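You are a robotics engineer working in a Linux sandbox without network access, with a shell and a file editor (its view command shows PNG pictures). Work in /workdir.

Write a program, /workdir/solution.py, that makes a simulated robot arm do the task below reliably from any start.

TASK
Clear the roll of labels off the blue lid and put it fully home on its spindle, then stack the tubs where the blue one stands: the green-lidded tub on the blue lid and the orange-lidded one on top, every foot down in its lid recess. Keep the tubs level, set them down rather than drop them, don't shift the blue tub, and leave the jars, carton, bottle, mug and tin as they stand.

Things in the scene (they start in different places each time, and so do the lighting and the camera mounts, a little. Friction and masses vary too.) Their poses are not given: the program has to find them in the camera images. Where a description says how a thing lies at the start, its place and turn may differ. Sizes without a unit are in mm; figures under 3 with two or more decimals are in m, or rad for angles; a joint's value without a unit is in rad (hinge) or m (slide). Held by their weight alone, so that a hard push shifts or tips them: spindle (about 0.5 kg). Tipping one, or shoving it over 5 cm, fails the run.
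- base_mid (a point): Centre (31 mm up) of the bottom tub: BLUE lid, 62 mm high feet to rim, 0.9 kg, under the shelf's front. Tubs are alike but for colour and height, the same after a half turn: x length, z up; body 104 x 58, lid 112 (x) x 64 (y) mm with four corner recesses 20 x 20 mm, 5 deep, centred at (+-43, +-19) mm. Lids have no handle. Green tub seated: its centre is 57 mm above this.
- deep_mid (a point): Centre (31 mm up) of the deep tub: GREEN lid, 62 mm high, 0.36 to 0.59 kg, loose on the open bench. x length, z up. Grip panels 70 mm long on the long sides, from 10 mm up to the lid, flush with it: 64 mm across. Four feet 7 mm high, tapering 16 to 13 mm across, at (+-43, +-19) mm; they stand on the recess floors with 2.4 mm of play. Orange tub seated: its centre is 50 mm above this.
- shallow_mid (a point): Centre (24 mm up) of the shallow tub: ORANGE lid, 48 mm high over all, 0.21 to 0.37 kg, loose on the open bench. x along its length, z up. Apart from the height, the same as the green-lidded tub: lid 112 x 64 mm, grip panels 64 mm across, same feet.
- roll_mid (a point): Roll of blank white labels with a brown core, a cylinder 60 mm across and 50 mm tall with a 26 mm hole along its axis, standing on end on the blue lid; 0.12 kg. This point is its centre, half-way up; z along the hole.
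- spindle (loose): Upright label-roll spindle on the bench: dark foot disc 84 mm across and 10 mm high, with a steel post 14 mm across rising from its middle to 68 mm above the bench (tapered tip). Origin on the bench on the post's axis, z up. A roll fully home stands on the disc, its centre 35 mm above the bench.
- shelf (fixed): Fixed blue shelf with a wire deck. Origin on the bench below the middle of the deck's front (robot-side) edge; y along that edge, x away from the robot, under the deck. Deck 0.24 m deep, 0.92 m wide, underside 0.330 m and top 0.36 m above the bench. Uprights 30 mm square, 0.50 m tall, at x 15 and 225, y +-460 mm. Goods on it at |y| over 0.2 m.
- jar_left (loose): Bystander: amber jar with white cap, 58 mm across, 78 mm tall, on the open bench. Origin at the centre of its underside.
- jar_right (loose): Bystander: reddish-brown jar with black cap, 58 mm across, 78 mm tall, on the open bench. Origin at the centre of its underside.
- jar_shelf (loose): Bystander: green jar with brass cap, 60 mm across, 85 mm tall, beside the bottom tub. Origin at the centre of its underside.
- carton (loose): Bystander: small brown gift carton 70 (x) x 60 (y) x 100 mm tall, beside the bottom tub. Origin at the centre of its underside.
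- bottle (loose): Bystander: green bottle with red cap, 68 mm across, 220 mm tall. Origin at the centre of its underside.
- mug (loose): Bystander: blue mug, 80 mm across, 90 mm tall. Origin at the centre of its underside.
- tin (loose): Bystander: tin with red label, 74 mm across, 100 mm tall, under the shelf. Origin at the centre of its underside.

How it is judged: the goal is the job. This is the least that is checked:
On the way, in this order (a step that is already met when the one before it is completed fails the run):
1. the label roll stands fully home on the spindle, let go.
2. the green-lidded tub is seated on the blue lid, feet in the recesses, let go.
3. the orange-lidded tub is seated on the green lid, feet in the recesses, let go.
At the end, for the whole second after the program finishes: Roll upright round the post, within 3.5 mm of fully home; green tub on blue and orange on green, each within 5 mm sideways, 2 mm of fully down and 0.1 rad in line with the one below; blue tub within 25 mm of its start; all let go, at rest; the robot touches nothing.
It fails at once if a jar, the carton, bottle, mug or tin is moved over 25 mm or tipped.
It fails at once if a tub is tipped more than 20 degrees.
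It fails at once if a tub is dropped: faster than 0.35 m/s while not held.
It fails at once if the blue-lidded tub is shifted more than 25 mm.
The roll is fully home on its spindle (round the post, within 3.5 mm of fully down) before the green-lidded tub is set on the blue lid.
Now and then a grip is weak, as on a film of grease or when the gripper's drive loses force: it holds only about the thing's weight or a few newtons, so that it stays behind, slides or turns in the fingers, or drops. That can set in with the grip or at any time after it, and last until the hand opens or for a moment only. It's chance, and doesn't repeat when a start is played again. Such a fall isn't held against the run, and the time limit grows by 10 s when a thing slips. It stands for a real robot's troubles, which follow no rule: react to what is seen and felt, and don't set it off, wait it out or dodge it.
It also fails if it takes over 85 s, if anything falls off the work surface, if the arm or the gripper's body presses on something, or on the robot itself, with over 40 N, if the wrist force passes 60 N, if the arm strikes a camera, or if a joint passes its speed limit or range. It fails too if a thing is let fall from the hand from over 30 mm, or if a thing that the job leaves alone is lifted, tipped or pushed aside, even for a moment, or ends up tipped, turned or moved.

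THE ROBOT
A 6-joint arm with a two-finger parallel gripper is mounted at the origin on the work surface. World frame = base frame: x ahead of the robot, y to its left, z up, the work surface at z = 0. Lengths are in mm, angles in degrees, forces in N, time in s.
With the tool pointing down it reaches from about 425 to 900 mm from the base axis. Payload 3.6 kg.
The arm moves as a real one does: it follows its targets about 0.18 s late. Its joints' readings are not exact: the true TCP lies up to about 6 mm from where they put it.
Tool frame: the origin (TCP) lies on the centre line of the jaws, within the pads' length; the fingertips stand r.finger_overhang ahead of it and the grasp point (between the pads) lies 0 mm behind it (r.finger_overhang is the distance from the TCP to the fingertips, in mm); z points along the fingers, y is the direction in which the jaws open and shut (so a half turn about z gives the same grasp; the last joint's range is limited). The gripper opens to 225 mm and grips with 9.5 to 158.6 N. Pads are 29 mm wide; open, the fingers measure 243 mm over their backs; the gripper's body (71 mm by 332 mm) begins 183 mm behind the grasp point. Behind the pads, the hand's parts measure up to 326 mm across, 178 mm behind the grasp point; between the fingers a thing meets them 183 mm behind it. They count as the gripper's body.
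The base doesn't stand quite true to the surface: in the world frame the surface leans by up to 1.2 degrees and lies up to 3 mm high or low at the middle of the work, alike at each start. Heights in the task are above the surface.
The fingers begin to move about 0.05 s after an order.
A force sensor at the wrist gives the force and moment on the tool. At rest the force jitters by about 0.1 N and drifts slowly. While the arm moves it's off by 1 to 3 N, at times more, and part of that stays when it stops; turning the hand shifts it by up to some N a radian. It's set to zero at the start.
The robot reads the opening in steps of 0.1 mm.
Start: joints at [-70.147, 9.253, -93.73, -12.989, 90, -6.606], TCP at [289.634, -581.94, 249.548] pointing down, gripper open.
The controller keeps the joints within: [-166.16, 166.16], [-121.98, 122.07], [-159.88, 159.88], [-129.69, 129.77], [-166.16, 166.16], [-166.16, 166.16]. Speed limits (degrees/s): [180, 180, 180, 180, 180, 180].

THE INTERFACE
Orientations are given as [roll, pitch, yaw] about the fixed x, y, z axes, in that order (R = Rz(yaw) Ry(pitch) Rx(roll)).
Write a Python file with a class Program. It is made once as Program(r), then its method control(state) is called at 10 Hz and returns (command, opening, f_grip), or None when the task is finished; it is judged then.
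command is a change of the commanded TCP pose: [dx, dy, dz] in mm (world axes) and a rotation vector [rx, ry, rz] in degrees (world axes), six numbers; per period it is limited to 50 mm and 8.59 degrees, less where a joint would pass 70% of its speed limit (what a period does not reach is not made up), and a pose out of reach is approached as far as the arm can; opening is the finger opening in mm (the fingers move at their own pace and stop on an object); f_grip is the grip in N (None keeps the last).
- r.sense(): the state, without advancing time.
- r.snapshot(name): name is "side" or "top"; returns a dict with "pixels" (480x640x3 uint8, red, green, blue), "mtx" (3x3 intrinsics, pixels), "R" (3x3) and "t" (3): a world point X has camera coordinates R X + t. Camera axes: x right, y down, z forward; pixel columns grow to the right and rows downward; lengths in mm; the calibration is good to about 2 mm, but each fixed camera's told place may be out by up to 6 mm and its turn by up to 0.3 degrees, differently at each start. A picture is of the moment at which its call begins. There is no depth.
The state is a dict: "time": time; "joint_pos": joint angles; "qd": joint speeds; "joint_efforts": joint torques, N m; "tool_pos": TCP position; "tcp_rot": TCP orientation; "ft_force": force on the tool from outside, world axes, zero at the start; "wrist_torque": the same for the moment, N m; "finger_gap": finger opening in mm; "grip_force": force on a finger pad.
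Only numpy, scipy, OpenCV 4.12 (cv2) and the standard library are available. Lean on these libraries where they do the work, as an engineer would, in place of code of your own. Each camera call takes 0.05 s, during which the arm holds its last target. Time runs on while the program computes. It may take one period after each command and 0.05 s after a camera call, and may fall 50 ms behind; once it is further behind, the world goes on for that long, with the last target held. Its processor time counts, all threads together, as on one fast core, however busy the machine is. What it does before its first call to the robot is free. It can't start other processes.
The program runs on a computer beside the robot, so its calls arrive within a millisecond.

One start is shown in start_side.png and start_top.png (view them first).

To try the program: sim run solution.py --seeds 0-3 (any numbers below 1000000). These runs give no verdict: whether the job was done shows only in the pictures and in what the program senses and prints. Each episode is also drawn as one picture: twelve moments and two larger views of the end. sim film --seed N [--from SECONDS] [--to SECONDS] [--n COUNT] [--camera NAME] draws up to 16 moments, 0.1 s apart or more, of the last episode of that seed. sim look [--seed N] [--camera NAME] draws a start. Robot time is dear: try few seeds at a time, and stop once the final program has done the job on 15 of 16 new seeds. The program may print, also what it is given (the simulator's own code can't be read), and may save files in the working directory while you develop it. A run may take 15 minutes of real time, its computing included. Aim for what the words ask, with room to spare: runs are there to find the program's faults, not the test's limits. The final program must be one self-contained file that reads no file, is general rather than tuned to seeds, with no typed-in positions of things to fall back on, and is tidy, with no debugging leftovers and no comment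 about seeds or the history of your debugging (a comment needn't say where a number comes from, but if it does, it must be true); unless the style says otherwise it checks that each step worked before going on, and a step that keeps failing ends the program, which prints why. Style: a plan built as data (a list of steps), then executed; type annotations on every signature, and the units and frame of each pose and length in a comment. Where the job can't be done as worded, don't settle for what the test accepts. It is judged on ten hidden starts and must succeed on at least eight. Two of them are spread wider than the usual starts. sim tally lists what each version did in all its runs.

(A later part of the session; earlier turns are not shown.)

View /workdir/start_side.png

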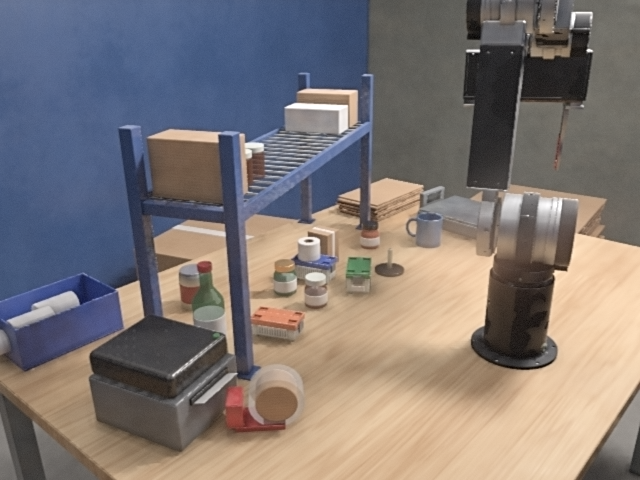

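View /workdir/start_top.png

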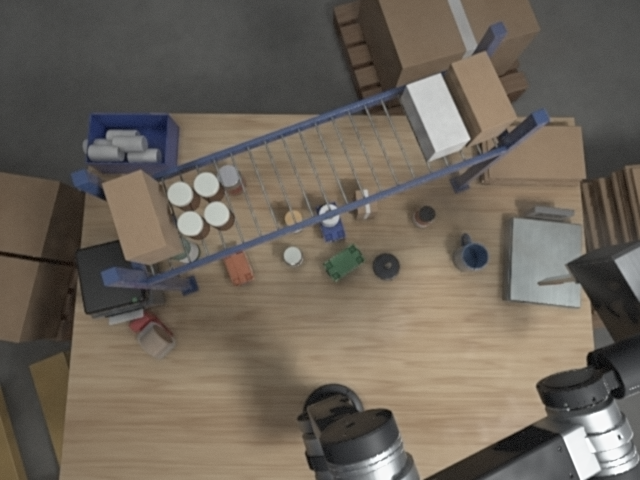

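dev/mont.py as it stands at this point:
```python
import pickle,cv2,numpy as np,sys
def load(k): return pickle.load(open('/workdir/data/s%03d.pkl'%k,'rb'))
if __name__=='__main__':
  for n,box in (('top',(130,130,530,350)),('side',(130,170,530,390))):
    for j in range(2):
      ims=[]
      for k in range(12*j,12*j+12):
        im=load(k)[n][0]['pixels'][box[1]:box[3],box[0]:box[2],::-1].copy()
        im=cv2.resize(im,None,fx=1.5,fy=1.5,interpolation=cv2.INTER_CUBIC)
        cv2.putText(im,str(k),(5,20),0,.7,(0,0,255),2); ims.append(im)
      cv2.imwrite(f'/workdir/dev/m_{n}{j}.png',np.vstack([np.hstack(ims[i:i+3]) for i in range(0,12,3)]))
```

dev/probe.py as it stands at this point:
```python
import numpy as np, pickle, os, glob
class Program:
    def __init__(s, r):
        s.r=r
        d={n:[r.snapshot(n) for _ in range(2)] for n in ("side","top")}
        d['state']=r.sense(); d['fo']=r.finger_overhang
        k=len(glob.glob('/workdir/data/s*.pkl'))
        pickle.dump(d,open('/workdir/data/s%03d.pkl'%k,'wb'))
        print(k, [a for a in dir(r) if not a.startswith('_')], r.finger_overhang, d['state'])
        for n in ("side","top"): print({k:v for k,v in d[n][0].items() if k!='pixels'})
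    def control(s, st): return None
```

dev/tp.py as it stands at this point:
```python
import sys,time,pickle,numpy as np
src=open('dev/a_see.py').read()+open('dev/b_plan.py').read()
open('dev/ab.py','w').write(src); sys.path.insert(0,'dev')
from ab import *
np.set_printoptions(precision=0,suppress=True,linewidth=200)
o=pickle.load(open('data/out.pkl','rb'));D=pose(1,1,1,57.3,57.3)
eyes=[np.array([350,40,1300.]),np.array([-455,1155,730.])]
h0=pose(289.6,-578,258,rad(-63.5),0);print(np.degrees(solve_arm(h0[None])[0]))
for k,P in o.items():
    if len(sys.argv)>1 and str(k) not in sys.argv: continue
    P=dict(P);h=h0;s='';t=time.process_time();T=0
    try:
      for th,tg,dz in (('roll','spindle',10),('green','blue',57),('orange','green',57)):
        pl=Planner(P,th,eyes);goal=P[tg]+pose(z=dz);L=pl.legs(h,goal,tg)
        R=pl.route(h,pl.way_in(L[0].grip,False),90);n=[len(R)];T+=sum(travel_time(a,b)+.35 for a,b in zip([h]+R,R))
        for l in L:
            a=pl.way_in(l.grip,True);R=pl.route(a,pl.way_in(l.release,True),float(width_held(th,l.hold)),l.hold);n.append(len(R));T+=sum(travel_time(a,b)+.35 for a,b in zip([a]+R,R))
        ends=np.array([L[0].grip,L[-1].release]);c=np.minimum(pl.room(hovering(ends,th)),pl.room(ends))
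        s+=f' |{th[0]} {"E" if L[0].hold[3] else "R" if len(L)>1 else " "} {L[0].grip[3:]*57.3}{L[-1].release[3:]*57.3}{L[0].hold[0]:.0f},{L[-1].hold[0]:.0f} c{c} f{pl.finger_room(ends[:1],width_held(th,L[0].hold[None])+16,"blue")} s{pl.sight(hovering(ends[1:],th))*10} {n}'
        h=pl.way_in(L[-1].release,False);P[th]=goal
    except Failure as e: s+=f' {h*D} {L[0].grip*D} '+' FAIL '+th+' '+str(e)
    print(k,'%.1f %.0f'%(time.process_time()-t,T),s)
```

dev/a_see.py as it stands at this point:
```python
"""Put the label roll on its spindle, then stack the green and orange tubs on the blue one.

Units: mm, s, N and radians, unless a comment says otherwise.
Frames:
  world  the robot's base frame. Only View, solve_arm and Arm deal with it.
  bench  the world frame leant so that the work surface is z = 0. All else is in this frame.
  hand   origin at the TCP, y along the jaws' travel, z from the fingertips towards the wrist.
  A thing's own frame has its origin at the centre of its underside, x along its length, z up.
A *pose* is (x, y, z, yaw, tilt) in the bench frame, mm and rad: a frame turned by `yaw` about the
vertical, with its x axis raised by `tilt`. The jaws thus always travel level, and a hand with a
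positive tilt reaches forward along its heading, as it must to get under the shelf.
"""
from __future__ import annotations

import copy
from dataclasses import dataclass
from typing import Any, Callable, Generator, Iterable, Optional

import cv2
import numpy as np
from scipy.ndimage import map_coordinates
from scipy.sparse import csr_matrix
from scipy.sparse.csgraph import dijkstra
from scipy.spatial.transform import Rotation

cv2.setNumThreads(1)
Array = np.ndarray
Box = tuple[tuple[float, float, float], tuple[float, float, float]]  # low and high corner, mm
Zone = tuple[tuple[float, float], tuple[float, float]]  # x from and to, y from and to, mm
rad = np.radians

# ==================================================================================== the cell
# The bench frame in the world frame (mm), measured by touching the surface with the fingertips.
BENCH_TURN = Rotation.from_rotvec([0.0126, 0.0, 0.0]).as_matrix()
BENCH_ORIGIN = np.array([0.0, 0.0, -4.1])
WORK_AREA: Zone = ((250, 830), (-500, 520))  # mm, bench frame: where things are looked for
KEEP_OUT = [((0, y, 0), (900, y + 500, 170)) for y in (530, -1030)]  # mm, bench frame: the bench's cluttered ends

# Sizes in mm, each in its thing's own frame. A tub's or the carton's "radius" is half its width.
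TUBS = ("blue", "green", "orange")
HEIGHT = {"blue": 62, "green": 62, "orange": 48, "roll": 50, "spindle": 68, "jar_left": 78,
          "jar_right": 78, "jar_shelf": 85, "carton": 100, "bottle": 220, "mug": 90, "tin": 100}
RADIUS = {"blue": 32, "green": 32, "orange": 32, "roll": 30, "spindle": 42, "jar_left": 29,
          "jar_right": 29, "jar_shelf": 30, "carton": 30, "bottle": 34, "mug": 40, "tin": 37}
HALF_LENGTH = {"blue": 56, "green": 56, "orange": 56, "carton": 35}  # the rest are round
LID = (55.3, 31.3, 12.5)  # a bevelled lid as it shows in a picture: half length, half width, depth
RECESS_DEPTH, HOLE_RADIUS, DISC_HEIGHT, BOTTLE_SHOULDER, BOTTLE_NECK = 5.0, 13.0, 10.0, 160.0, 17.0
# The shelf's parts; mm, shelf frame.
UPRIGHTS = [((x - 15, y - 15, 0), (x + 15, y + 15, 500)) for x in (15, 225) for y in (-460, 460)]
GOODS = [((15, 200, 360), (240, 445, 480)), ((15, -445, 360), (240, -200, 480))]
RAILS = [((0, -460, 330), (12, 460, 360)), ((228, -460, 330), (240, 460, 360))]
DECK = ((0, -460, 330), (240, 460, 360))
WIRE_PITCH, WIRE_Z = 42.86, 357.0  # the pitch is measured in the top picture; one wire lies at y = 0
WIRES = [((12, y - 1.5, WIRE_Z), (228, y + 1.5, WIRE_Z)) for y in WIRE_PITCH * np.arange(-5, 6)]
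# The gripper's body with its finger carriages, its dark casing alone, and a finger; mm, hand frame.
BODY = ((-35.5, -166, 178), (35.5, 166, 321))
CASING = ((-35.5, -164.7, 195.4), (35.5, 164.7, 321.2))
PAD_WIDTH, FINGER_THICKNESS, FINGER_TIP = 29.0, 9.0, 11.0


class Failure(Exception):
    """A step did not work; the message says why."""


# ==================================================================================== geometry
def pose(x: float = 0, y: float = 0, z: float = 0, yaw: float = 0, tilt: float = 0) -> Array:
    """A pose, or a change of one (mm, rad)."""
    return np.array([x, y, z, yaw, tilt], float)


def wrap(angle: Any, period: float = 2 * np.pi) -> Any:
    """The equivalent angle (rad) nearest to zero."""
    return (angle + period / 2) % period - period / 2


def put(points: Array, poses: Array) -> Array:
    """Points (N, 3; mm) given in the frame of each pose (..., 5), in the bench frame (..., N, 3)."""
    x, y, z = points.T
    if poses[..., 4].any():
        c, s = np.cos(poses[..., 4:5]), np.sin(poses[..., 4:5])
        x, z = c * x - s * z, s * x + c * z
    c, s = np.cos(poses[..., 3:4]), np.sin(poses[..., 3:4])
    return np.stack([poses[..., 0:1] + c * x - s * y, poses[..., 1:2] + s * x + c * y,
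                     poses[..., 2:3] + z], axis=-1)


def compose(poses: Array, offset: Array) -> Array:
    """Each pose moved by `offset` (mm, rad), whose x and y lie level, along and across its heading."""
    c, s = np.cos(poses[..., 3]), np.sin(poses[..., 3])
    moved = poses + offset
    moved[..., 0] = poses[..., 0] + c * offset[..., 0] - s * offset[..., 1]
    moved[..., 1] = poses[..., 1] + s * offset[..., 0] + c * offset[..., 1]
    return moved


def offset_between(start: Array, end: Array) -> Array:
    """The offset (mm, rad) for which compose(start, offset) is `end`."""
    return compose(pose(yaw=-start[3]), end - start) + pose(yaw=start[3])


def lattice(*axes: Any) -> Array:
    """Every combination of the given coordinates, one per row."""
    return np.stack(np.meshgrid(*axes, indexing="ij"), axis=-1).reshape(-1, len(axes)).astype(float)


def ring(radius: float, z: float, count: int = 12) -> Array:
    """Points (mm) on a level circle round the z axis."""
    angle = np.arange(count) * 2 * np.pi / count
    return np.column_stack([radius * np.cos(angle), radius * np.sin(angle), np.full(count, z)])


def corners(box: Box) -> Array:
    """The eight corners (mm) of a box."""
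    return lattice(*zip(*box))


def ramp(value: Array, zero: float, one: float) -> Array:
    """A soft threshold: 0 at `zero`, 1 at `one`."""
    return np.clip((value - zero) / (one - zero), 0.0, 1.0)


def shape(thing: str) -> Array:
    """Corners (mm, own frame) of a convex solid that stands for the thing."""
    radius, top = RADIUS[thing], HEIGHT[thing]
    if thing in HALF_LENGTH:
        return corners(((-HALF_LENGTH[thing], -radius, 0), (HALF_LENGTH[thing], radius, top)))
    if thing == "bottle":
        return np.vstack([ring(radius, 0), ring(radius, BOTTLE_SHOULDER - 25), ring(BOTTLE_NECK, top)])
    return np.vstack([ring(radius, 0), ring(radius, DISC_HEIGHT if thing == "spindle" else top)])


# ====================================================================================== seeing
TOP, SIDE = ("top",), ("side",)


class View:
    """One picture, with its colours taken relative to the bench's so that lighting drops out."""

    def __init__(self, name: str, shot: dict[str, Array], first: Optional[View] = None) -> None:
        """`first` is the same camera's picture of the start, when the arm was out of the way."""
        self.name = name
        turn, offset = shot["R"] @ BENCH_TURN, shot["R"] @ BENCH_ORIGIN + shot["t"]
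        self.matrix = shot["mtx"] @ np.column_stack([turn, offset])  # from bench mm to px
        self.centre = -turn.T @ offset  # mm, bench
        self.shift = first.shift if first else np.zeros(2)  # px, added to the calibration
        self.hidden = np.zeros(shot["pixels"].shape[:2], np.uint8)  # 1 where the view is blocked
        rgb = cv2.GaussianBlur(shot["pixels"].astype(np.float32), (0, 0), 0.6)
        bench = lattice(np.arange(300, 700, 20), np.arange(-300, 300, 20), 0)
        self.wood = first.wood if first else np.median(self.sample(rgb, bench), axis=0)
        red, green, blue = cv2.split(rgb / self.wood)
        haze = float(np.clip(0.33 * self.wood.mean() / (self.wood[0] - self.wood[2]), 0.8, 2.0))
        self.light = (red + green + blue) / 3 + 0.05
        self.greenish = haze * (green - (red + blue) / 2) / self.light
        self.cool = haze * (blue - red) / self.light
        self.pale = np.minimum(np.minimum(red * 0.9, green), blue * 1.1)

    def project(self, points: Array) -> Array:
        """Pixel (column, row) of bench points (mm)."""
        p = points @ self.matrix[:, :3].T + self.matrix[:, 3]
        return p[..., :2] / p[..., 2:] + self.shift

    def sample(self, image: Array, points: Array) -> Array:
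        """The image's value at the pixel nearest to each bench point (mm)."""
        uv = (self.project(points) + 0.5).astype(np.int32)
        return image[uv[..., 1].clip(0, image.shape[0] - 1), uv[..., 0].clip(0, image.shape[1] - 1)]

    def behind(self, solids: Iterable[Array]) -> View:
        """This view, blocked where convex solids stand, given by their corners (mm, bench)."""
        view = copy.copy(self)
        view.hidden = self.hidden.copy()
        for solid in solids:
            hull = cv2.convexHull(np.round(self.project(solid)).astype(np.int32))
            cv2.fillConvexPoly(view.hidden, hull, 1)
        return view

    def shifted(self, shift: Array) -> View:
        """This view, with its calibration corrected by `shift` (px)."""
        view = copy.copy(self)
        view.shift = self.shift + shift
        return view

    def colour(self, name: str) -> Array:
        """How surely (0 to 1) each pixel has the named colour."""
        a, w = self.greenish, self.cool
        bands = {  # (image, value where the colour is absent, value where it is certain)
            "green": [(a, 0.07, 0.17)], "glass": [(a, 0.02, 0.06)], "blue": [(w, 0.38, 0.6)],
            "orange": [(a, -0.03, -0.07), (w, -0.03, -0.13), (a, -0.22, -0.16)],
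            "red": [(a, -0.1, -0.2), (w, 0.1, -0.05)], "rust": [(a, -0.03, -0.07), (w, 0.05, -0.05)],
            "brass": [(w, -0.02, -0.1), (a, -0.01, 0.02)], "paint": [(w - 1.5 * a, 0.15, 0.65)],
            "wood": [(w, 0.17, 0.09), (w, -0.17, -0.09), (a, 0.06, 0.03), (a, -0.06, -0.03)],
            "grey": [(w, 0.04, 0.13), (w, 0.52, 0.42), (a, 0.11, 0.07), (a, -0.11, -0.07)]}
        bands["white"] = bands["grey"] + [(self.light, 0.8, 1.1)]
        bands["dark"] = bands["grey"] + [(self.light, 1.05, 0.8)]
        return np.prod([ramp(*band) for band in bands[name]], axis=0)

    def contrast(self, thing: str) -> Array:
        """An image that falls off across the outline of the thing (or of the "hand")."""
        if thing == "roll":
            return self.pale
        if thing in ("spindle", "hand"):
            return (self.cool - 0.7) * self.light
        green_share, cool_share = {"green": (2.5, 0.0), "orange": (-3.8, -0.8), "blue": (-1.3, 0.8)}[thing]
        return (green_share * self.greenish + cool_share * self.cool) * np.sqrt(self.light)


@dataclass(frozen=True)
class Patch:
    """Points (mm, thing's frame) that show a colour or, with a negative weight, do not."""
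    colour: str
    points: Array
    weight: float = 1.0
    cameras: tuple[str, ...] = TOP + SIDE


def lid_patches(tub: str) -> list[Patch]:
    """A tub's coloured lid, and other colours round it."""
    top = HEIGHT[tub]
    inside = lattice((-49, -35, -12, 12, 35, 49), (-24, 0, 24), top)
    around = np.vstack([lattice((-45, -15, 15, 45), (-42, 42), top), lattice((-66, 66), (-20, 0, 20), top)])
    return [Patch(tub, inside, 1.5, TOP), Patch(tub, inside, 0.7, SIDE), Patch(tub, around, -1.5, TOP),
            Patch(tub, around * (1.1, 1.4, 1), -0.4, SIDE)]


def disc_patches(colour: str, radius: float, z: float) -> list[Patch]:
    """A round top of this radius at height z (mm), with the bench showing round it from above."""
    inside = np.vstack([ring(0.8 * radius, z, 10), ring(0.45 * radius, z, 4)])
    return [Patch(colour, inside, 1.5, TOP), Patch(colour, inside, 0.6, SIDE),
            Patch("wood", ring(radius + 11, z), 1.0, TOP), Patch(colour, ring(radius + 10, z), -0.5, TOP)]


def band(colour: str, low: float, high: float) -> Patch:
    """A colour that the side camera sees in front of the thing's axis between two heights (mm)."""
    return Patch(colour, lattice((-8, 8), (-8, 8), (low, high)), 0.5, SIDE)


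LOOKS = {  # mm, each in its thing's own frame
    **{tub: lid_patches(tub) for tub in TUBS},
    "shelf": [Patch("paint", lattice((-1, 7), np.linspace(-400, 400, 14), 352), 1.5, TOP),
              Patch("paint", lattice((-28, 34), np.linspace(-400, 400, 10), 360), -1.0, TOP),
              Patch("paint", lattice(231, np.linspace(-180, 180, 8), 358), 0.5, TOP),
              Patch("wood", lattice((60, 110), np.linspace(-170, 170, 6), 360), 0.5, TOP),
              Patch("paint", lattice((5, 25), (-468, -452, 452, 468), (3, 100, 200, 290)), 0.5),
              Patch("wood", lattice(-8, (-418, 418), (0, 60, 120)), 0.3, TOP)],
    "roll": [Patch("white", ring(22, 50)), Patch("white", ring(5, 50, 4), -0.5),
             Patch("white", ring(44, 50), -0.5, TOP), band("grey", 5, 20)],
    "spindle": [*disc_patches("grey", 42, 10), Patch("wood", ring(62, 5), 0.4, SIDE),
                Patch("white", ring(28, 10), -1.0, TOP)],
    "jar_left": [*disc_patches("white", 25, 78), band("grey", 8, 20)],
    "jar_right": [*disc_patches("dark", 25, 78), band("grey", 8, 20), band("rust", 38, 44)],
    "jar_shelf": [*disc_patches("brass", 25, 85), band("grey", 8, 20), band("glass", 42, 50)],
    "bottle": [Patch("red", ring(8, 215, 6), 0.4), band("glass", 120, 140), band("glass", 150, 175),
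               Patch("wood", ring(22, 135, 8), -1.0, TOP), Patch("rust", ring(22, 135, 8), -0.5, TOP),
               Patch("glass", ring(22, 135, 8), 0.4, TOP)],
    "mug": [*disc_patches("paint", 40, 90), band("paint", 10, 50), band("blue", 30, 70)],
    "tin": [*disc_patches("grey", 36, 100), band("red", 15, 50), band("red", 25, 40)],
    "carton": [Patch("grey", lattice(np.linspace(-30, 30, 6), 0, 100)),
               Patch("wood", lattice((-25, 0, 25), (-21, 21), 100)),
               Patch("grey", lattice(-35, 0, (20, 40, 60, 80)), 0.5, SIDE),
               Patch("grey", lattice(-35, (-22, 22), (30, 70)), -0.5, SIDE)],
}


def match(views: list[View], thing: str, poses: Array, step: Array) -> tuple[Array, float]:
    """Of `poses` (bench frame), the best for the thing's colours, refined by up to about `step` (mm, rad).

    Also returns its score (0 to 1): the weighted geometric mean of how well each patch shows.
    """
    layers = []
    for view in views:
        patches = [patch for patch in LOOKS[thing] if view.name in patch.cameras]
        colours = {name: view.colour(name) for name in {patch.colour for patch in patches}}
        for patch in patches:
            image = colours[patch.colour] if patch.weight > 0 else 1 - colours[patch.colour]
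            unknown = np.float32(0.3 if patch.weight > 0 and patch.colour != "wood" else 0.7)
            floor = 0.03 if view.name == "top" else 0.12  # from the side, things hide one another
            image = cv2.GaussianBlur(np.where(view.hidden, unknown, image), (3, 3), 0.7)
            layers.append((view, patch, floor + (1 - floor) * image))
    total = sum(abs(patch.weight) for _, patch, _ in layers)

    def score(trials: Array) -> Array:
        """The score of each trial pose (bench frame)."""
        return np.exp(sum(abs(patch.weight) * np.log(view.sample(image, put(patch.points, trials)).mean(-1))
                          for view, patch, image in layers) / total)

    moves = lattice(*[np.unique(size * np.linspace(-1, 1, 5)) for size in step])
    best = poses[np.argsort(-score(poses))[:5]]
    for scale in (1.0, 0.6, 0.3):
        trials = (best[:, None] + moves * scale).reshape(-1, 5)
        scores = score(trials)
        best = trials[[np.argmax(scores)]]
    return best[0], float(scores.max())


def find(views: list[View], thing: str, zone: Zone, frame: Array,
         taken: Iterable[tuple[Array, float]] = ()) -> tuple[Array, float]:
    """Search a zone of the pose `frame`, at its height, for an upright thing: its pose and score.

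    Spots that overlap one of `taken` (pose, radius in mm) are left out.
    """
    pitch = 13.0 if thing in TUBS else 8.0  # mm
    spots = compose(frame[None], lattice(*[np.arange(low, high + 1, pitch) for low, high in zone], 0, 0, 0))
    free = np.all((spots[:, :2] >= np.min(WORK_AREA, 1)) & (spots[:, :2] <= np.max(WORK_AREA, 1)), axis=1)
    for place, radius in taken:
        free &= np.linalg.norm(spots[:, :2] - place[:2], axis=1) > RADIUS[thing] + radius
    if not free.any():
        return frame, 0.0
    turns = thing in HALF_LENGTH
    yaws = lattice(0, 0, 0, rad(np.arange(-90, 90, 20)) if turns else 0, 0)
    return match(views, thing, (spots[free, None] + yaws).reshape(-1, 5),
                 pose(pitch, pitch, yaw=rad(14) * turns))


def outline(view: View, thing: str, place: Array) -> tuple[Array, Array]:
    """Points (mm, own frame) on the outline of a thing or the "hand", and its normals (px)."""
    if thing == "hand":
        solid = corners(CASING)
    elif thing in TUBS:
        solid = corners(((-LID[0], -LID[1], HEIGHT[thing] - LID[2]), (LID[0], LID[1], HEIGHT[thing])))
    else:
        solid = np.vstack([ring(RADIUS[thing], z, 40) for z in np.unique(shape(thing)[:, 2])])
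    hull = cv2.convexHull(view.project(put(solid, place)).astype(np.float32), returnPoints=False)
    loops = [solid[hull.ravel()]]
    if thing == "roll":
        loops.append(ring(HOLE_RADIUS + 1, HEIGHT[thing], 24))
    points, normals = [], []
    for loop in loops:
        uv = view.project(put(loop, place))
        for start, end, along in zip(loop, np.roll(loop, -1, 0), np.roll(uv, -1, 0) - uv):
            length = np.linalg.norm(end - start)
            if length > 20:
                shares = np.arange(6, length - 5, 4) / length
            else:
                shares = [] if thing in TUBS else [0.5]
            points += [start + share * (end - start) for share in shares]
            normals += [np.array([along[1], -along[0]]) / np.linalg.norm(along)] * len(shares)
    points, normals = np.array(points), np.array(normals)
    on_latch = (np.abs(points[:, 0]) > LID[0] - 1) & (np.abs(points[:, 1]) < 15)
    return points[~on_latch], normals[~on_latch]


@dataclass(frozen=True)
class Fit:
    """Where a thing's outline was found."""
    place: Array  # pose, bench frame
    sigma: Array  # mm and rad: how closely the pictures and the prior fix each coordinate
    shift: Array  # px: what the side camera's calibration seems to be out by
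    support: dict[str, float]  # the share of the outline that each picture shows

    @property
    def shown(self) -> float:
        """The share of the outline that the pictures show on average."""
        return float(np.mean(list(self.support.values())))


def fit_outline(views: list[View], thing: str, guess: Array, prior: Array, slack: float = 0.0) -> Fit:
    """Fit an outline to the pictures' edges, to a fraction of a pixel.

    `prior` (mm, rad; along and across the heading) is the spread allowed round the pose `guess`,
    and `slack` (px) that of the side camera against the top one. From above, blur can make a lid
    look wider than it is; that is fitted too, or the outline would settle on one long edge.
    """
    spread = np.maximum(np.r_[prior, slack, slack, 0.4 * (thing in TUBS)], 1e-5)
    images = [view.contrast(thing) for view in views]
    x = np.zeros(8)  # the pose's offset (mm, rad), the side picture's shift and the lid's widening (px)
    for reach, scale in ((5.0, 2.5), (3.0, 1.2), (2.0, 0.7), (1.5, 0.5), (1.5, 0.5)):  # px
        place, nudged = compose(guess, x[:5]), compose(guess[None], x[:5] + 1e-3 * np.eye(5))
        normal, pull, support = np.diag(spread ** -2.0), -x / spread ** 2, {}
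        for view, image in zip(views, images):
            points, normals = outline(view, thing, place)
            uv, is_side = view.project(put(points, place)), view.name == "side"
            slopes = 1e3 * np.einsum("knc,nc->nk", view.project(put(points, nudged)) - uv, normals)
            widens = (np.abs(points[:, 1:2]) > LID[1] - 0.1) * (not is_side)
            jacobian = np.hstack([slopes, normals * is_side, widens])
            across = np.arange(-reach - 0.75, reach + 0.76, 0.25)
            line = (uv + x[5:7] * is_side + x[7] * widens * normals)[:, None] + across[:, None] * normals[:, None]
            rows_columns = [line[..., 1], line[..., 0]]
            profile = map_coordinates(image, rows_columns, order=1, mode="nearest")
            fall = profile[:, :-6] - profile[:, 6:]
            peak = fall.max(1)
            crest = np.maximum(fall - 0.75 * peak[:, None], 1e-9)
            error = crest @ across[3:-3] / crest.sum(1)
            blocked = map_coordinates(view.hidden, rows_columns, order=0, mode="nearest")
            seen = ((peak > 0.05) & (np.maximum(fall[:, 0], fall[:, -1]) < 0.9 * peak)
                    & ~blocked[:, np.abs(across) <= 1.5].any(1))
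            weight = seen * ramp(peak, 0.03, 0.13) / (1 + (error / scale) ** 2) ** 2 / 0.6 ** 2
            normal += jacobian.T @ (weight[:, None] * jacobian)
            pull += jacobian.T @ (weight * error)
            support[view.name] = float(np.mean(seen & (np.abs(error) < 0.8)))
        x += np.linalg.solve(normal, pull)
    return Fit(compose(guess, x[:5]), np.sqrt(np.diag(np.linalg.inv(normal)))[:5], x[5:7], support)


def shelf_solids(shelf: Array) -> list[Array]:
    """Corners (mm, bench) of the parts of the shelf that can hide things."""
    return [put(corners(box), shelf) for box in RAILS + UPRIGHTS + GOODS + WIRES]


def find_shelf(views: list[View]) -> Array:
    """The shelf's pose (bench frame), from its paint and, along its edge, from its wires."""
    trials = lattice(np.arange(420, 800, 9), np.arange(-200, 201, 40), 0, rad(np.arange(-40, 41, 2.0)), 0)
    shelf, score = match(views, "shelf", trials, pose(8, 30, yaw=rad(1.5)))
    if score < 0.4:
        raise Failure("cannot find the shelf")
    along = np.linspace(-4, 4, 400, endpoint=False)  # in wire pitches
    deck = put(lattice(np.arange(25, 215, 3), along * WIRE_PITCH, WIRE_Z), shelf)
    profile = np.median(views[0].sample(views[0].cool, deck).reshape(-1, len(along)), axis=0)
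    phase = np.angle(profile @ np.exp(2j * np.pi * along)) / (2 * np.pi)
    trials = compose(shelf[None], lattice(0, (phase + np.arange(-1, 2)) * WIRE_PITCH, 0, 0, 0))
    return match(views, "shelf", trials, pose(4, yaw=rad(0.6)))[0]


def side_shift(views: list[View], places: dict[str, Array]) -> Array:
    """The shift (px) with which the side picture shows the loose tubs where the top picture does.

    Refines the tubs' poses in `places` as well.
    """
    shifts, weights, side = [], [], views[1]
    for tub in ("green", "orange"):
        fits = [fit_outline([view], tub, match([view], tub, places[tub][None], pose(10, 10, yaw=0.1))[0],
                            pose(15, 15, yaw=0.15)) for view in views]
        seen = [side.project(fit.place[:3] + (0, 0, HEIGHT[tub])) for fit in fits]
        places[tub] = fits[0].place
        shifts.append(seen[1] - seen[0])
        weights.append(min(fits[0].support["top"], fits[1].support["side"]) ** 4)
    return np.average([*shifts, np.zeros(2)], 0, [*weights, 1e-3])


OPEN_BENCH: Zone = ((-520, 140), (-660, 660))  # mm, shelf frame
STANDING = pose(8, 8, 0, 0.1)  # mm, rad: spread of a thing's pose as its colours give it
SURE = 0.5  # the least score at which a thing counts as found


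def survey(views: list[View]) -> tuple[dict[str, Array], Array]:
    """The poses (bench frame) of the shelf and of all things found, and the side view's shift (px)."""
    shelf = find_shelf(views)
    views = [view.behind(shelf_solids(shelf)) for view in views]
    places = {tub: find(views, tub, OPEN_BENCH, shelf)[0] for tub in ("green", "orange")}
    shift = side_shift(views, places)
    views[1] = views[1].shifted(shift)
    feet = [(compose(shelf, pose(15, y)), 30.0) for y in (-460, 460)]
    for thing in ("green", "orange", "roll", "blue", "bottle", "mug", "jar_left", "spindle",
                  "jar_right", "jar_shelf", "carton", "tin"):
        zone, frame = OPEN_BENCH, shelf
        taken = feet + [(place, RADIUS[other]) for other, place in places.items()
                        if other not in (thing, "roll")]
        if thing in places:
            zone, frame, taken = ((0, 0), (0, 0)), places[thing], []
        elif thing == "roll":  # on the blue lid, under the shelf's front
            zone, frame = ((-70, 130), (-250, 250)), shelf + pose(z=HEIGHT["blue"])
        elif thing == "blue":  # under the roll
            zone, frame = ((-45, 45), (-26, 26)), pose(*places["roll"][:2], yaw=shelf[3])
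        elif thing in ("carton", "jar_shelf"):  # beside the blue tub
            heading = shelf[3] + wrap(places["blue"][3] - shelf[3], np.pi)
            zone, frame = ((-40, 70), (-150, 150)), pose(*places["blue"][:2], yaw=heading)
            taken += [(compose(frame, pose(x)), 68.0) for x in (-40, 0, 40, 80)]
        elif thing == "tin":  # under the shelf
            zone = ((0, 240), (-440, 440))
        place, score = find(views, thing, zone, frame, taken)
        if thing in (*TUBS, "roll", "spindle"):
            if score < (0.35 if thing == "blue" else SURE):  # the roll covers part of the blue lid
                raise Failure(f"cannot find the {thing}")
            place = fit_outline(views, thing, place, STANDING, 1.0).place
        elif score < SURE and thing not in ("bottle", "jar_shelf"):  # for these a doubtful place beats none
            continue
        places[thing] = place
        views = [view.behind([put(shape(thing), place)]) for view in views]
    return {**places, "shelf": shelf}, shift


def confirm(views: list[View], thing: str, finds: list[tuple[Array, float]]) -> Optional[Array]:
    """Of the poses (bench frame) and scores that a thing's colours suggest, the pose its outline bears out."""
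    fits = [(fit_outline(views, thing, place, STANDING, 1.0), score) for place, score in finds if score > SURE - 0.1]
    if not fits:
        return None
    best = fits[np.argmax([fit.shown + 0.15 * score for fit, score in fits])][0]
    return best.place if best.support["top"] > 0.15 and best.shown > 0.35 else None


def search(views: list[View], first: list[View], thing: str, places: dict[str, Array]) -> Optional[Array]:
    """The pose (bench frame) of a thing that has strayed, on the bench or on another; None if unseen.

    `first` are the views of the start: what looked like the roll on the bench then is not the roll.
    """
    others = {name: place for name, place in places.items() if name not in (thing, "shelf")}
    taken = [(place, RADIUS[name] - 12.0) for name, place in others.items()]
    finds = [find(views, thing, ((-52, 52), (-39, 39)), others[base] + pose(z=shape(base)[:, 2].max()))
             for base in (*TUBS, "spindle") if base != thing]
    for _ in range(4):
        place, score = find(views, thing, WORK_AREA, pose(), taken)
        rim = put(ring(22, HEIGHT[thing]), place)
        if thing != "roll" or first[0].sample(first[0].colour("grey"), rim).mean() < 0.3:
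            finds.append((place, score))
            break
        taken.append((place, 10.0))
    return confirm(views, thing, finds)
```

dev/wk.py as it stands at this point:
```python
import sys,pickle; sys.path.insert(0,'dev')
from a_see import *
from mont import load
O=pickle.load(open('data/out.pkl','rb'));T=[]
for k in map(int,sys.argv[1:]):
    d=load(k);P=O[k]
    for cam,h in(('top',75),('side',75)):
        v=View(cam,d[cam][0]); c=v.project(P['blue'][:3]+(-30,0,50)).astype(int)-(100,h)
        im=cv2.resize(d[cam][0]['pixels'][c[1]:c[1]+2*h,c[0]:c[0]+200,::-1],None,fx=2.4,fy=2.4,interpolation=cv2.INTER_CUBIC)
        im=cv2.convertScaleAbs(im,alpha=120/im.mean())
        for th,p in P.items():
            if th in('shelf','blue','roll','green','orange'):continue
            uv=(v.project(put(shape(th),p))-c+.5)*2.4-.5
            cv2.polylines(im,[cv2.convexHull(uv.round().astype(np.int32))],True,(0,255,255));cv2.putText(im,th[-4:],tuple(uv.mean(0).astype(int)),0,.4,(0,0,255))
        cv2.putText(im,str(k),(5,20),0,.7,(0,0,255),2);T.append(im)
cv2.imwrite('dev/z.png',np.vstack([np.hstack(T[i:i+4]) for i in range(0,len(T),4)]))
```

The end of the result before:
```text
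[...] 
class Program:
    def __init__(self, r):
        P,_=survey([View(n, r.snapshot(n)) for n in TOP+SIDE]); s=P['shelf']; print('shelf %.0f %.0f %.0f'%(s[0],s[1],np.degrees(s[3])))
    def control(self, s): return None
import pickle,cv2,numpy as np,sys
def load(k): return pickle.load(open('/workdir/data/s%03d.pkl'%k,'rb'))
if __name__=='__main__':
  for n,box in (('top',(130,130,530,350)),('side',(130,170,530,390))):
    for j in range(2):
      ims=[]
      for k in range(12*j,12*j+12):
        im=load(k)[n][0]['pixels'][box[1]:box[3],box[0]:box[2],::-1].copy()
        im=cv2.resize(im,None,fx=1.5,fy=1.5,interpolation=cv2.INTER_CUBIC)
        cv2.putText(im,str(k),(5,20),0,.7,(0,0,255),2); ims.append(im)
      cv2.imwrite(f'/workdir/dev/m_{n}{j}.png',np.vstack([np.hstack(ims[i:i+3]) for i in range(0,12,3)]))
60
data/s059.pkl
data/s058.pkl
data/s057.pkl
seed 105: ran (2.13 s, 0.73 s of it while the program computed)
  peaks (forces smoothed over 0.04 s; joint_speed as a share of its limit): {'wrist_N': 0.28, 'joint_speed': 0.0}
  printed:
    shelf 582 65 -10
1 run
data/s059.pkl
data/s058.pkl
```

```bash
cd /workdir && export OMP_NUM_THREADS=1 OPENBLAS_NUM_THREADS=1; cat > dev/probe3.py <<'E'
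import pickle,glob
class Program:
    def __init__(s,r):
        d={n:[r.snapshot(n)] for n in('top','side')}
        pickle.dump(d,open('/workdir/data/s%03d.pkl'%len(glob.glob('/workdir/data/s0*.pkl')),'wb'))
    def control(s,st): return None
E
sim run dev/probe3.py --seeds 105 | head -1; python3 dev/tv.py | tail -1; cat > dev/why.py <<'E'
import sys,pickle,numpy as np
exec(open('dev/a_see.py').read().replace('from __future__ import annotations','')  and '')
open('dev/ab.py','w').write(open('dev/a_see.py').read()+open('dev/b_plan.py').read()); sys.path.insert(0,'dev')
from ab import *
np.set_printoptions(precision=0,suppress=True,linewidth=200)
o=pickle.load(open('data/out.pkl','rb'));D=pose(1,1,1,57.3,57.3)
eyes=[np.array([350,40,1300.]),np.array([-455,1155,730.])]
def parts(pl,h):
    j,b=solve_arm(h);body=put(BODY_POINTS,h)
    return np.column_stack([distance_to(pl.tall[:3],body).min(1),distance_to(pl.tall[3:5],body).min(1),distance_to(pl.tall[5:],body).min(1),distance_to(pl.base,body).min(1),(distance_to(pl.tall,b)-LINK_RADII).min(1),distance_to(pl.column,b[:,7:10]).min(1)-60,body[...,2].min(1)-BODY_Z,(b[...,2]-LINK_RADII).min(1)-BODY_Z,6+3*(joint_margin(j)-1.5)])
print('deck upright bottle/keep base | balls column bodylow balllow joint')
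for k,th in((15,'green'),(38,'orange'),(60,'orange')):
    P=o[k];pl=Planner(P,th,eyes);print(k,'shelf',P['shelf']*D,'tub',P[th]*D,'in shelf',offset_between(P['shelf'],P[th])*D,'bottle',P['bottle'][:2],'mug',P.get('mug'))
    for lift in (12,80):
      R=[]
      for sk in np.arange(-45,46,5):
        holds=lattice((0,14,30,37,45),0,-GRIP_Z[th],0,-rad(np.arange(0,76,3)))
        h=hand_for(P[th]*(1,1,1,0,0)+pose(yaw=wrap(P[th][3],np.pi)+rad(sk))+0*holds,holds)
        c=np.minimum(parts(pl,h),parts(pl,h+pose(z=lift)));i=np.argmax(c.min(1))
        R.append((c[i].min(),sk,holds[i,0],h[i,4]*57.3,c[i]))
      for r in R[1::2]: print('  lift',lift,'skew %d setback %d tilt %.0f  best %.0f'%(r[1],r[2],r[3],r[0]),r[4].clip(-99,99))
E
python3 dev/why.py; python3 dev/wk.py 15 38 60 60 >/dev/null; python3 - <<'E'
import sys,cv2,numpy as np; sys.path.insert(0,'dev')
from mont import load
cv2.imwrite('dev/z.png',np.vstack([np.hstack([cv2.resize(load(k)[c][0]['pixels'][100:380,90:590,::-1],None,fx=1.6,fy=1.6) for c in('top','side')]) for k in(15,38,60)]))
E
```

View /workdir/dev/z.png

```text
seed 105: ran (1.4 s)
60 0.76 
deck upright bottle/keep base | balls column bodylow balllow joint
15 shelf [534.   1.   0.   2.   0.] tub [597. 290.  -0.  11.  -0.] in shelf [ 75. 286.  -0.   8.  -0.] bottle [458. 394.] mug [ 488. -387.    0.    0.    0.]
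  lift 12 skew -40 setback 0 tilt 24  best -4 [ 0. -4. 35. 99.  2. 99. 92. 99. 99.]
  lift 12 skew -30 setback 0 tilt 21  best -4 [ 0. -4. 41. 99. -2. 99. 97. 99. 93.]
  lift 12 skew -20 setback 45 tilt 33  best -2 [68. -2. -1. 99. 92. 99. 74. 97. 19.]
  lift 12 skew -10 setback 45 tilt 24  best -0 [50.  2. -0. 99. 67. 99. 92. 99. 54.]
  lift 12 skew 0 setback 37 tilt 21  best 2 [ 8. 14.  2. 99. 41. 99. 97. 99. 57.]
  lift 12 skew 10 setback 37 tilt 24  best -0 [ 0. 53. -0. 99. 50. 99. 92. 99. 39.]
  lift 12 skew 20 setback 37 tilt 27  best 0 [ 0. 93.  4. 99. 52. 99. 86. 99. 14.]
  lift 12 skew 30 setback 0 tilt 30  best 0 [ 0. 95.  5. 99. 17. 99. 80. 99. 22.]
  lift 12 skew 40 setback 0 tilt 36  best 1 [ 5. 99. 51. 99. 18. 99. 67. 80.  1.]
  lift 80 skew -40 setback 0 tilt 24  best -4 [ 0. -4. 35. 99.  2. 99. 92. 99. 99.]
  lift 80 skew -30 setback 0 tilt 21  best -4 [ 0. -4. 41. 99. -2. 99. 97. 99. 93.]
  lift 80 skew -20 setback 45 tilt 33  best -2 [32. -2. -1. 99. 92. 99. 74. 97. 19.]
  lift 80 skew -10 setback 45 tilt 24  best -0 [23.  2. -0. 99. 67. 99. 92. 99. 54.]
  lift 80 skew 0 setback 14 tilt 30  best 0 [ 1. 18.  0. 99. 66. 99. 80. 92.  3.]
  lift 80 skew 10 setback 37 tilt 24  best -0 [ 0. 53. -0. 99. 50. 99. 92. 99. 39.]
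  lift 80 skew 20 setback 37 tilt 27  best 0 [ 0. 93.  4. 99. 52. 99. 86. 99. 14.]
  lift 80 skew 30 setback 0 tilt 30  best 0 [ 0. 95.  5. 99. 18. 99. 80. 99. 22.]
  lift 80 skew 40 setback 0 tilt 33  best 0 [ 0. 99. 44. 99. 10. 99. 74. 99. 24.]
38 shelf [548.   3.   0. -17.   0.] tub [ 536. -320.    0.   41.    0.] in shelf [  84. -312.    0.   58.    0.] bottle [461. 438.] mug [ 382. -327.    0.   -0.    0.]
  lift 12 skew -40 setback 0 tilt 24  best -4 [ 0. -4. 42. 99.  6. 99. 87. 99. 57.]
  lift 12 skew -30 setback 37 tilt 51  best 0 [99.  2.  0. 99. 99. 72. 23. 74. 10.]
  lift 12 skew -20 setback 45 tilt 54  best 0 [99.  1.  0. 99. 71. 99. 15. 97. 35.]
  lift 12 skew -10 setback 45 tilt 60  best -3 [99.  0.  0. 99.  5. 99. -3. 67. 26.]
  lift 12 skew 0 setback 0 tilt 42  best -4 [35. -4.  0. 99.  1. 99. 48. 99. 73.]
  lift 12 skew 10 setback 0 tilt 42  best -4 [39. -4.  0. 99.  2. 99. 48. 99. 80.]
  lift 12 skew 20 setback 0 tilt 45  best -4 [57. -4.  0. 99.  4. 99. 40. 99. 84.]
  lift 12 skew 30 setback 45 tilt 57  best 0 [99.  6.  0. 99.  0. 99.  6. 82. 48.]
  lift 12 skew 40 setback 30 tilt 57  best 0 [99.  4.  0. 99.  0. 99.  6. 82. 34.]
  lift 80 skew -40 setback 0 tilt 24  best -4 [ 0. -4. 42. 99.  6. 99. 87. 99. 57.]
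  lift 80 skew -30 setback 37 tilt 51  best 0 [75.  2.  0. 99. 99. 72. 23. 74. 10.]
  lift 80 skew -20 setback 45 tilt 54  best 0 [85.  1.  0. 99. 71. 99. 15. 97. 35.]
  lift 80 skew -10 setback 45 tilt 60  best -3 [99.  0.  0. 99.  5. 99. -3. 67. 26.]
  lift 80 skew 0 setback 0 tilt 42  best -4 [16. -4.  0. 99.  1. 99. 48. 99. 73.]
  lift 80 skew 10 setback 0 tilt 42  best -4 [16. -4.  0. 99.  2. 99. 48. 99. 80.]
  lift 80 skew 20 setback 0 tilt 45  best -4 [23. -4.  0. 99.  4. 99. 40. 99. 84.]
  lift 80 skew 30 setback 45 tilt 57  best 0 [99.  6.  0. 99.  0. 99.  6. 82. 48.]
  lift 80 skew 40 setback 30 tilt 57  best 0 [78.  4.  0. 99.  0. 99.  6. 82. 34.]
60 shelf [583.  75.   0. -11.   0.] tub [ 598. -299.   -0.  -31.    0.] in shelf [  85. -364.   -0.  -21.    0.] bottle [467. 394.] mug [ 421. -375.    0.   -0.    0.]
  lift 12 skew -40 setback 45 tilt 42  best 19 [29. 99. 99. 99. 22. 99. 48. 62. 19.]
  lift 12 skew -30 setback 14 tilt 36  best 8 [10. 94. 99. 99. 13. 99. 62. 69.  8.]
  lift 12 skew -20 setback 0 tilt 33  best 2 [ 2. 51. 99. 99. 15. 99. 69. 74.  5.]
  lift 12 skew -10 setback 0 tilt 27  best 0 [ 0. 14. 99. 99.  7. 99. 81. 99. 38.]
  lift 12 skew 0 setback 45 tilt 27  best 2 [ 2. 40. 99. 99. 60. 99. 81. 99.  7.]
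  lift 12 skew 10 setback 37 tilt 27  best 14 [25. 14. 99. 99. 62. 99. 81. 99. 16.]
  lift 12 skew 20 setback 45 tilt 27  best 6 [59.  6. 93. 99. 73. 99. 81. 99. 29.]
  lift 12 skew 30 setback 45 tilt 33  best 6 [82.  6. 69. 99. 99. 99. 69. 99. 10.]
  lift 12 skew 40 setback 45 tilt 39  best 10 [99. 10. 36. 99. 99. 99. 55. 94. 24.]
  lift 80 skew -40 setback 30 tilt 42  best 0 [ 0. 99. 99. 99.  0. 99. 48. 59. 19.]
  lift 80 skew -30 setback 0 tilt 36  best 0 [ 0. 80. 99. 99.  5. 99. 62. 68. 12.]
  lift 80 skew -20 setback 0 tilt 30  best 0 [ 0. 42. 99. 99.  4. 99. 75. 94. 28.]
  lift 80 skew -10 setback 0 tilt 27  best 0 [ 0. 14. 99. 99.  7. 99. 81. 99. 38.]
  lift 80 skew 0 setback 0 tilt 30  best 0 [ 0.  7. 99. 99. 34. 99. 75. 85.  6.]
  lift 80 skew 10 setback 45 tilt 27  best 3 [ 3. 22. 99. 99. 70. 99. 81. 99. 11.]
  lift 80 skew 20 setback 45 tilt 27  best 6 [29.  6. 93. 99. 73. 99. 81. 99. 29.]
  lift 80 skew 30 setback 45 tilt 33  best 6 [50.  6. 69. 99. 99. 99. 69. 99. 10.]
  lift 80 skew 40 setback 45 tilt 39  best 10 [65. 10. 36. 99. 99. 99. 55. 94. 24.]
```

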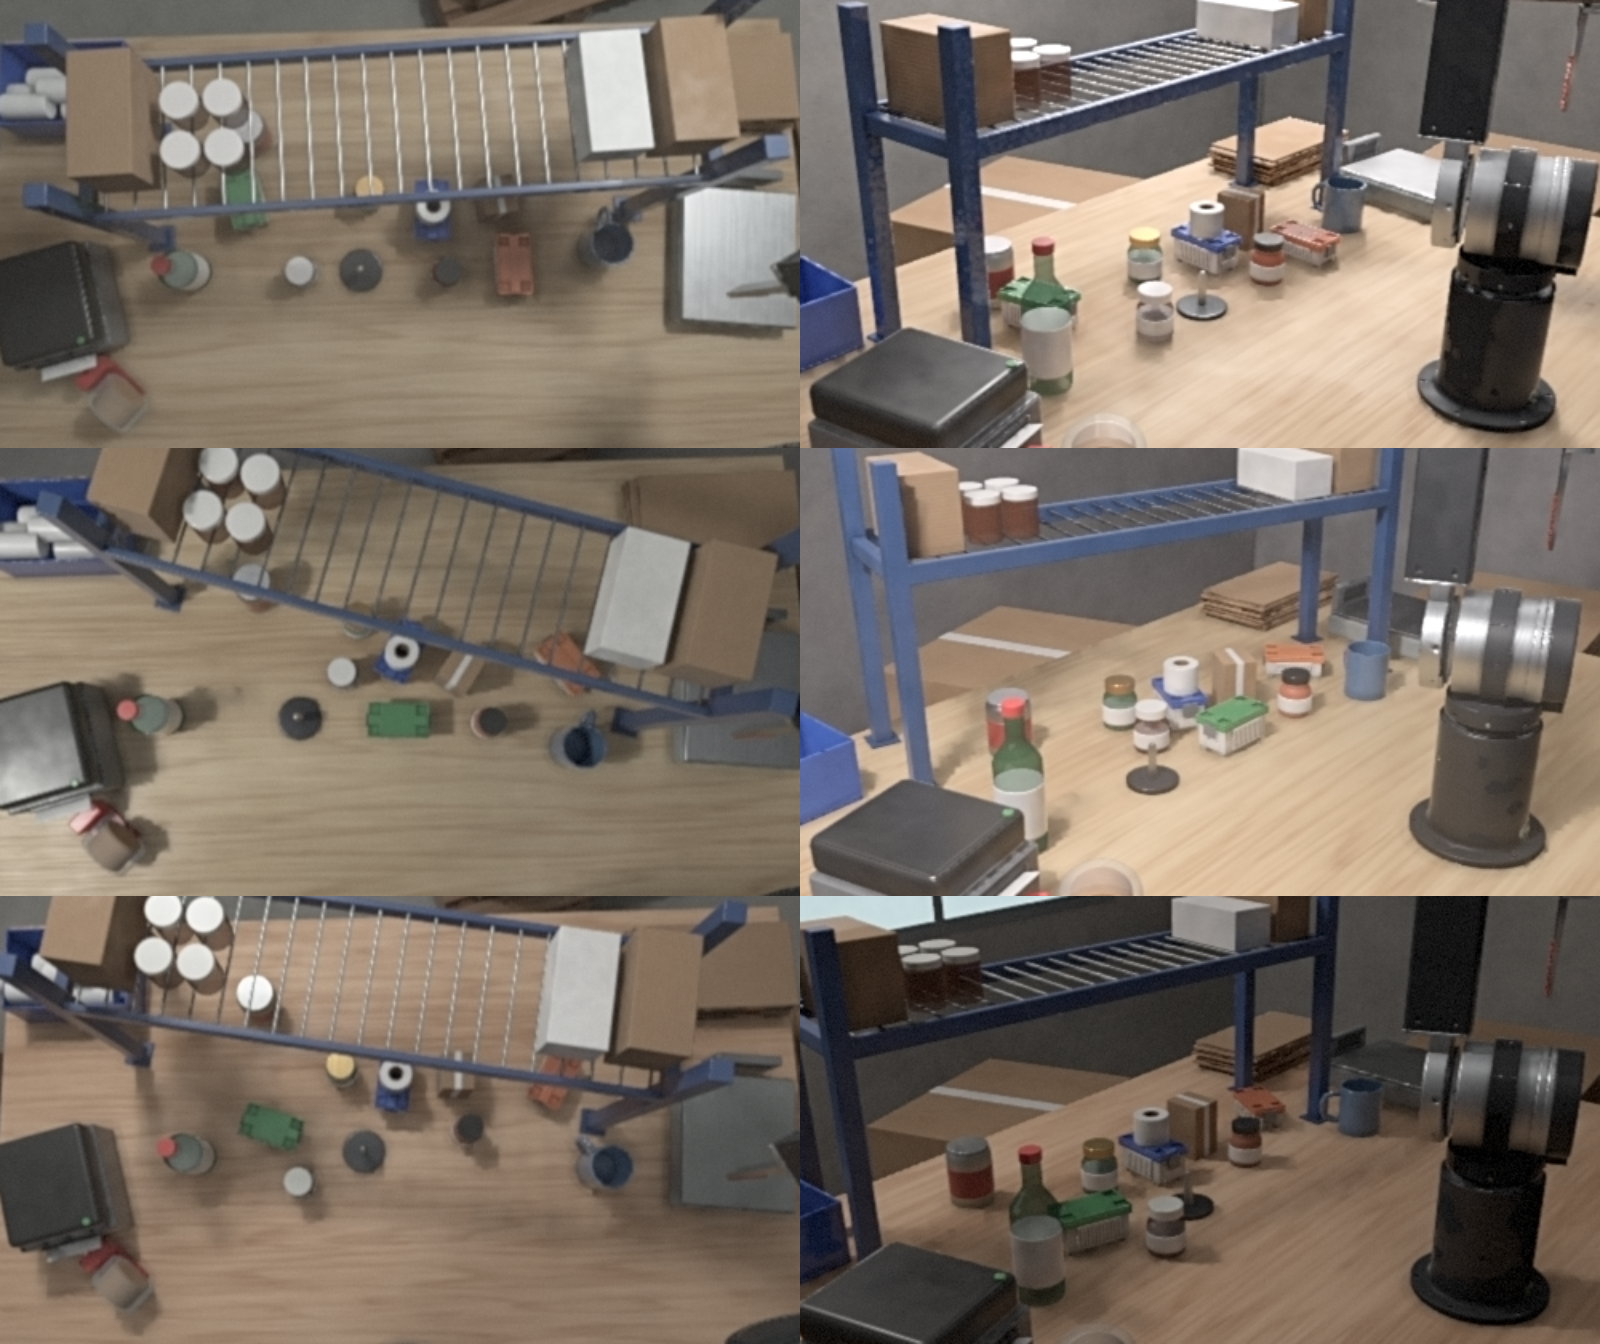

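```bash
cd /workdir && export OMP_NUM_THREADS=1 OPENBLAS_NUM_THREADS=1; cat > dev/syn.py <<'E'
import sys,pickle,numpy as np,time
open('dev/ab.py','w').write(open('dev/a_see.py').read()+open('dev/b_plan.py').read()); sys.path.insert(0,'dev')
from ab import *
np.set_printoptions(precision=0,suppress=True,linewidth=200)
o=pickle.load(open('data/out.pkl','rb'));D=pose(1,1,1,57.3,57.3)
eyes=[np.array([350,40,1300.]),np.array([-455,1155,730.])]
W=[k for k,P in o.items() if P['shelf'][0]<600]
if __name__=='__main__':
  print(W)
  rng=np.random.default_rng(0);bad=[];n=0
  h0=pose(450,0,160,0,0.4)
  while n<300:
    P=dict(o[rng.choice(W)]);th=rng.choice(['green','orange']);Q=o[rng.choice(W)];src=Q[rng.choice(['green','orange'])]
    P[th]=src+pose(*rng.normal(0,12,2),0,rng.normal(0,.3))
    pl=Planner(P,th,eyes)
    if distance_to(np.vstack([pl.things(th),pl.tall]),put(lattice((-56,0,56),(-32,32),10),P[th])).min()<22: continue
    n+=1;P['roll']=P['spindle']+pose(z=10)
    if th=='orange':P['green']=P['blue']+pose(z=57)
    tg='blue' if th=='green' else 'green';pl=Planner(P,th,eyes)
    try: L=pl.legs(h0,P[tg]+pose(z=57),tg); pl.route(h0,pl.way_in(L[0].grip,False),100)
    except Failure as e: bad.append((P,th));print(n,th,offset_between(P['shelf'],P[th])*D,e)
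  print(len(bad),'of',n);pickle.dump(bad,open('data/bad.pkl','wb'))
E
time python3 dev/syn.py
```

```text
[11, 13, 15, 18, 34, 38, 41, 46, 48, 49, 50, 53, 54, 58, 59, 60]
51 orange [ 150. -268.   -0.    6.    0.] no grip on the orange is within reach and clear of the shelf
62 green [   6. -348.   -0.  -59.    0.] no grip on the green is within reach and clear of the shelf
64 orange [ 21. 317.  -0.  42.  -0.] no grip on the orange is within reach and clear of the shelf
68 orange [ 118. -263.   -0.  -30.    0.] no grip on the orange is within reach and clear of the shelf
90 orange [137. 240.  -0. -15.  -0.] no grip on the orange is within reach and clear of the shelf
103 orange [ 167. -371.   -0.  -22.    0.] no grip on the orange is within reach and clear of the shelf
130 orange [118. 242.  -0.  13.  -0.] no grip on the orange is within reach and clear of the shelf
153 orange [ 104. -367.   -0.  -27.    0.] no grip on the orange is within reach and clear of the shelf
159 orange [119. 258.  -0.  -9.  -0.] no grip on the orange is within reach and clear of the shelf
178 orange [  79. -306.    0.   54.    0.] no grip on the orange is within reach and clear of the shelf
182 orange [  86. -317.    0.   47.    0.] no grip on the orange is within reach and clear of the shelf
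194 orange [  66. -348.   -0.  -63.    0.] no grip on the orange is within reach and clear of the shelf
195 orange [  35. -347.   -0.  -61.    0.] no grip on the orange is within reach and clear of the shelf
203 green [128. 260.  -0. -17.  -0.] no grip on the green is within reach and clear of the shelf
207 orange [100. 259.  -0.  -9.  -0.] no grip on the orange is within reach and clear of the shelf
222 green [ 177. -379.   -0.  -22.    0.] no grip on the green is within reach and clear of the shelf
231 orange [  20. -307.   -0.  -64.    0.] no grip on the orange is within reach and clear of the shelf
252 green [ 39. 318.  -0. -72.  -0.] no grip on the green is within reach and clear of the shelf
283 green [ 18. 323.  -0. -58.  -0.] no grip on the green is within reach and clear of the shelf
286 green [109. 246.  -0.  -7.  -0.] no grip on the green is within reach and clear of the shelf
290 orange [  92. -314.    0.   54.    0.] no grip on the orange is within reach and clear of the shelf
21 of 300

real	1m19.007s
user	1m18.195s
sys	0m0.792s
```

```bash
cd /workdir && export OMP_NUM_THREADS=1 OPENBLAS_NUM_THREADS=1; cat > dev/syn2.py <<'E'
import sys; sys.path.insert(0,'dev')
from syn import *
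bad=[(o[15],'green'),(o[38],'orange'),(o[60],'orange')]+pickle.load(open('data/bad.pkl','rb'))
for P,th in bad:
    pl=Planner(P,th,eyes);p=P[th];out=[]
    for sb,dz in(((-3,14,30,37),0),((14,30,37,46),0)):
      H=np.vstack([lattice(sb,0,-GRIP_Z[th]-dz,0,-rad(np.arange(6,64,2))),lattice(np.array((0,10,20))-8,0,-GRIP_Z[th]-dz,(-np.pi/2,np.pi/2),-rad(np.arange(6,64,2)))])
      sk=rad(np.arange(-27,28,4.5));pl_=lattice(*p[:3],(p[3]+np.r_[sk,sk+np.pi]),0)
      g=hand_for(pl_,H[:,None]);HH=np.broadcast_to(H[:,None],g.shape).reshape(-1,5);g=g.reshape(-1,5)
      r=np.minimum(pl.room(g),pl.room(g+pose(z=8)));r0=r.max();k=r>3;g,HH,r=g[k],HH[k],r[k]
      a=r.copy()
      for d in(30,60,90): a=np.minimum(a,pl.room(compose(g,pose(-d))))
      a=np.minimum(a,pl.room(hovering(compose(g,pose(-90)),th)))
      b=np.minimum(r,pl.room(g+pose(z=HEIGHT[th]-GRIP_Z[th]+24)))
      out.append('grip %3.0f back %3.0f(%s) lowlift %3.0f'%(r0,a.max(initial=-9),'E' if len(a) and HH[a.argmax(),3] else 'S',b.max(initial=-9)))
    print(th[0],offset_between(P['shelf'],p)[[0,1,3]]*(1,1,57.3),*out,sep=' | ')
E
python3 dev/syn2.py
```

```text
g | [ 75. 286.   8.] | grip  19 back   9(E) lowlift   8 | grip  19 back   9(E) lowlift   8
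o | [  84. -312.   58.] | grip   7 back   0(E) lowlift   0 | grip   7 back   0(E) lowlift   0
o | [  85. -364.  -21.] | grip  13 back   0(E) lowlift  11 | grip  19 back   2(S) lowlift  14
o | [ 150. -268.    6.] | grip  13 back  -2(E) lowlift   6 | grip  13 back  -2(E) lowlift   6
g | [   6. -348.  -59.] | grip  30 back  20(E) lowlift  30 | grip  30 back  20(E) lowlift  30
o | [ 21. 317.  42.] | grip  20 back   0(S) lowlift   4 | grip  20 back   0(S) lowlift  10
o | [ 118. -263.  -30.] | grip  15 back   0(S) lowlift   7 | grip  15 back   0(S) lowlift   7
o | [137. 240. -15.] | grip  26 back   9(E) lowlift  16 | grip  26 back   9(E) lowlift  16
o | [ 167. -371.  -22.] | grip  13 back  -9(E) lowlift  -8 | grip  13 back  -9(E) lowlift  -8
o | [118. 242.  13.] | grip  19 back   0(S) lowlift   7 | grip  19 back   0(S) lowlift  10
o | [ 104. -367.  -27.] | grip  13 back   0(S) lowlift   0 | grip  13 back   0(S) lowlift   4
o | [119. 258.  -9.] | grip  21 back   9(E) lowlift  15 | grip  21 back   9(E) lowlift  15
o | [  79. -306.   54.] | grip   5 back   0(E) lowlift   0 | grip   5 back   0(E) lowlift   0
o | [  86. -317.   47.] | grip  15 back   8(E) lowlift   4 | grip  15 back   8(E) lowlift   4
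o | [  66. -348.  -63.] | grip  15 back   6(S) lowlift  10 | grip  17 back   6(S) lowlift  10
o | [  35. -347.  -61.] | grip  38 back  26(E) lowlift  38 | grip  38 back  26(E) lowlift  38
g | [128. 260. -17.] | grip  24 back   9(E) lowlift  11 | grip  24 back   9(E) lowlift  11
o | [100. 259.  -9.] | grip  28 back   9(E) lowlift  21 | grip  28 back   9(E) lowlift  21
g | [ 177. -379.  -22.] | grip  14 back  -9(E) lowlift  -9 | grip  14 back  -9(E) lowlift  -9
o | [  20. -307.  -64.] | grip  50 back  34(E) lowlift  50 | grip  50 back  34(E) lowlift  50
g | [ 39. 318. -72.] | grip  24 back  -3(S) lowlift  13 | grip  24 back  -1(S) lowlift  13
g | [ 18. 323. -58.] | grip  23 back   5(E) lowlift  23 | grip  23 back   5(E) lowlift  23
g | [109. 246.  -7.] | grip  29 back   9(E) lowlift  18 | grip  29 back   9(E) lowlift  18
o | [  92. -314.   54.] | grip   1 back  -9(S) lowlift  -9 | grip   1 back  -9(S) lowlift  -9
```

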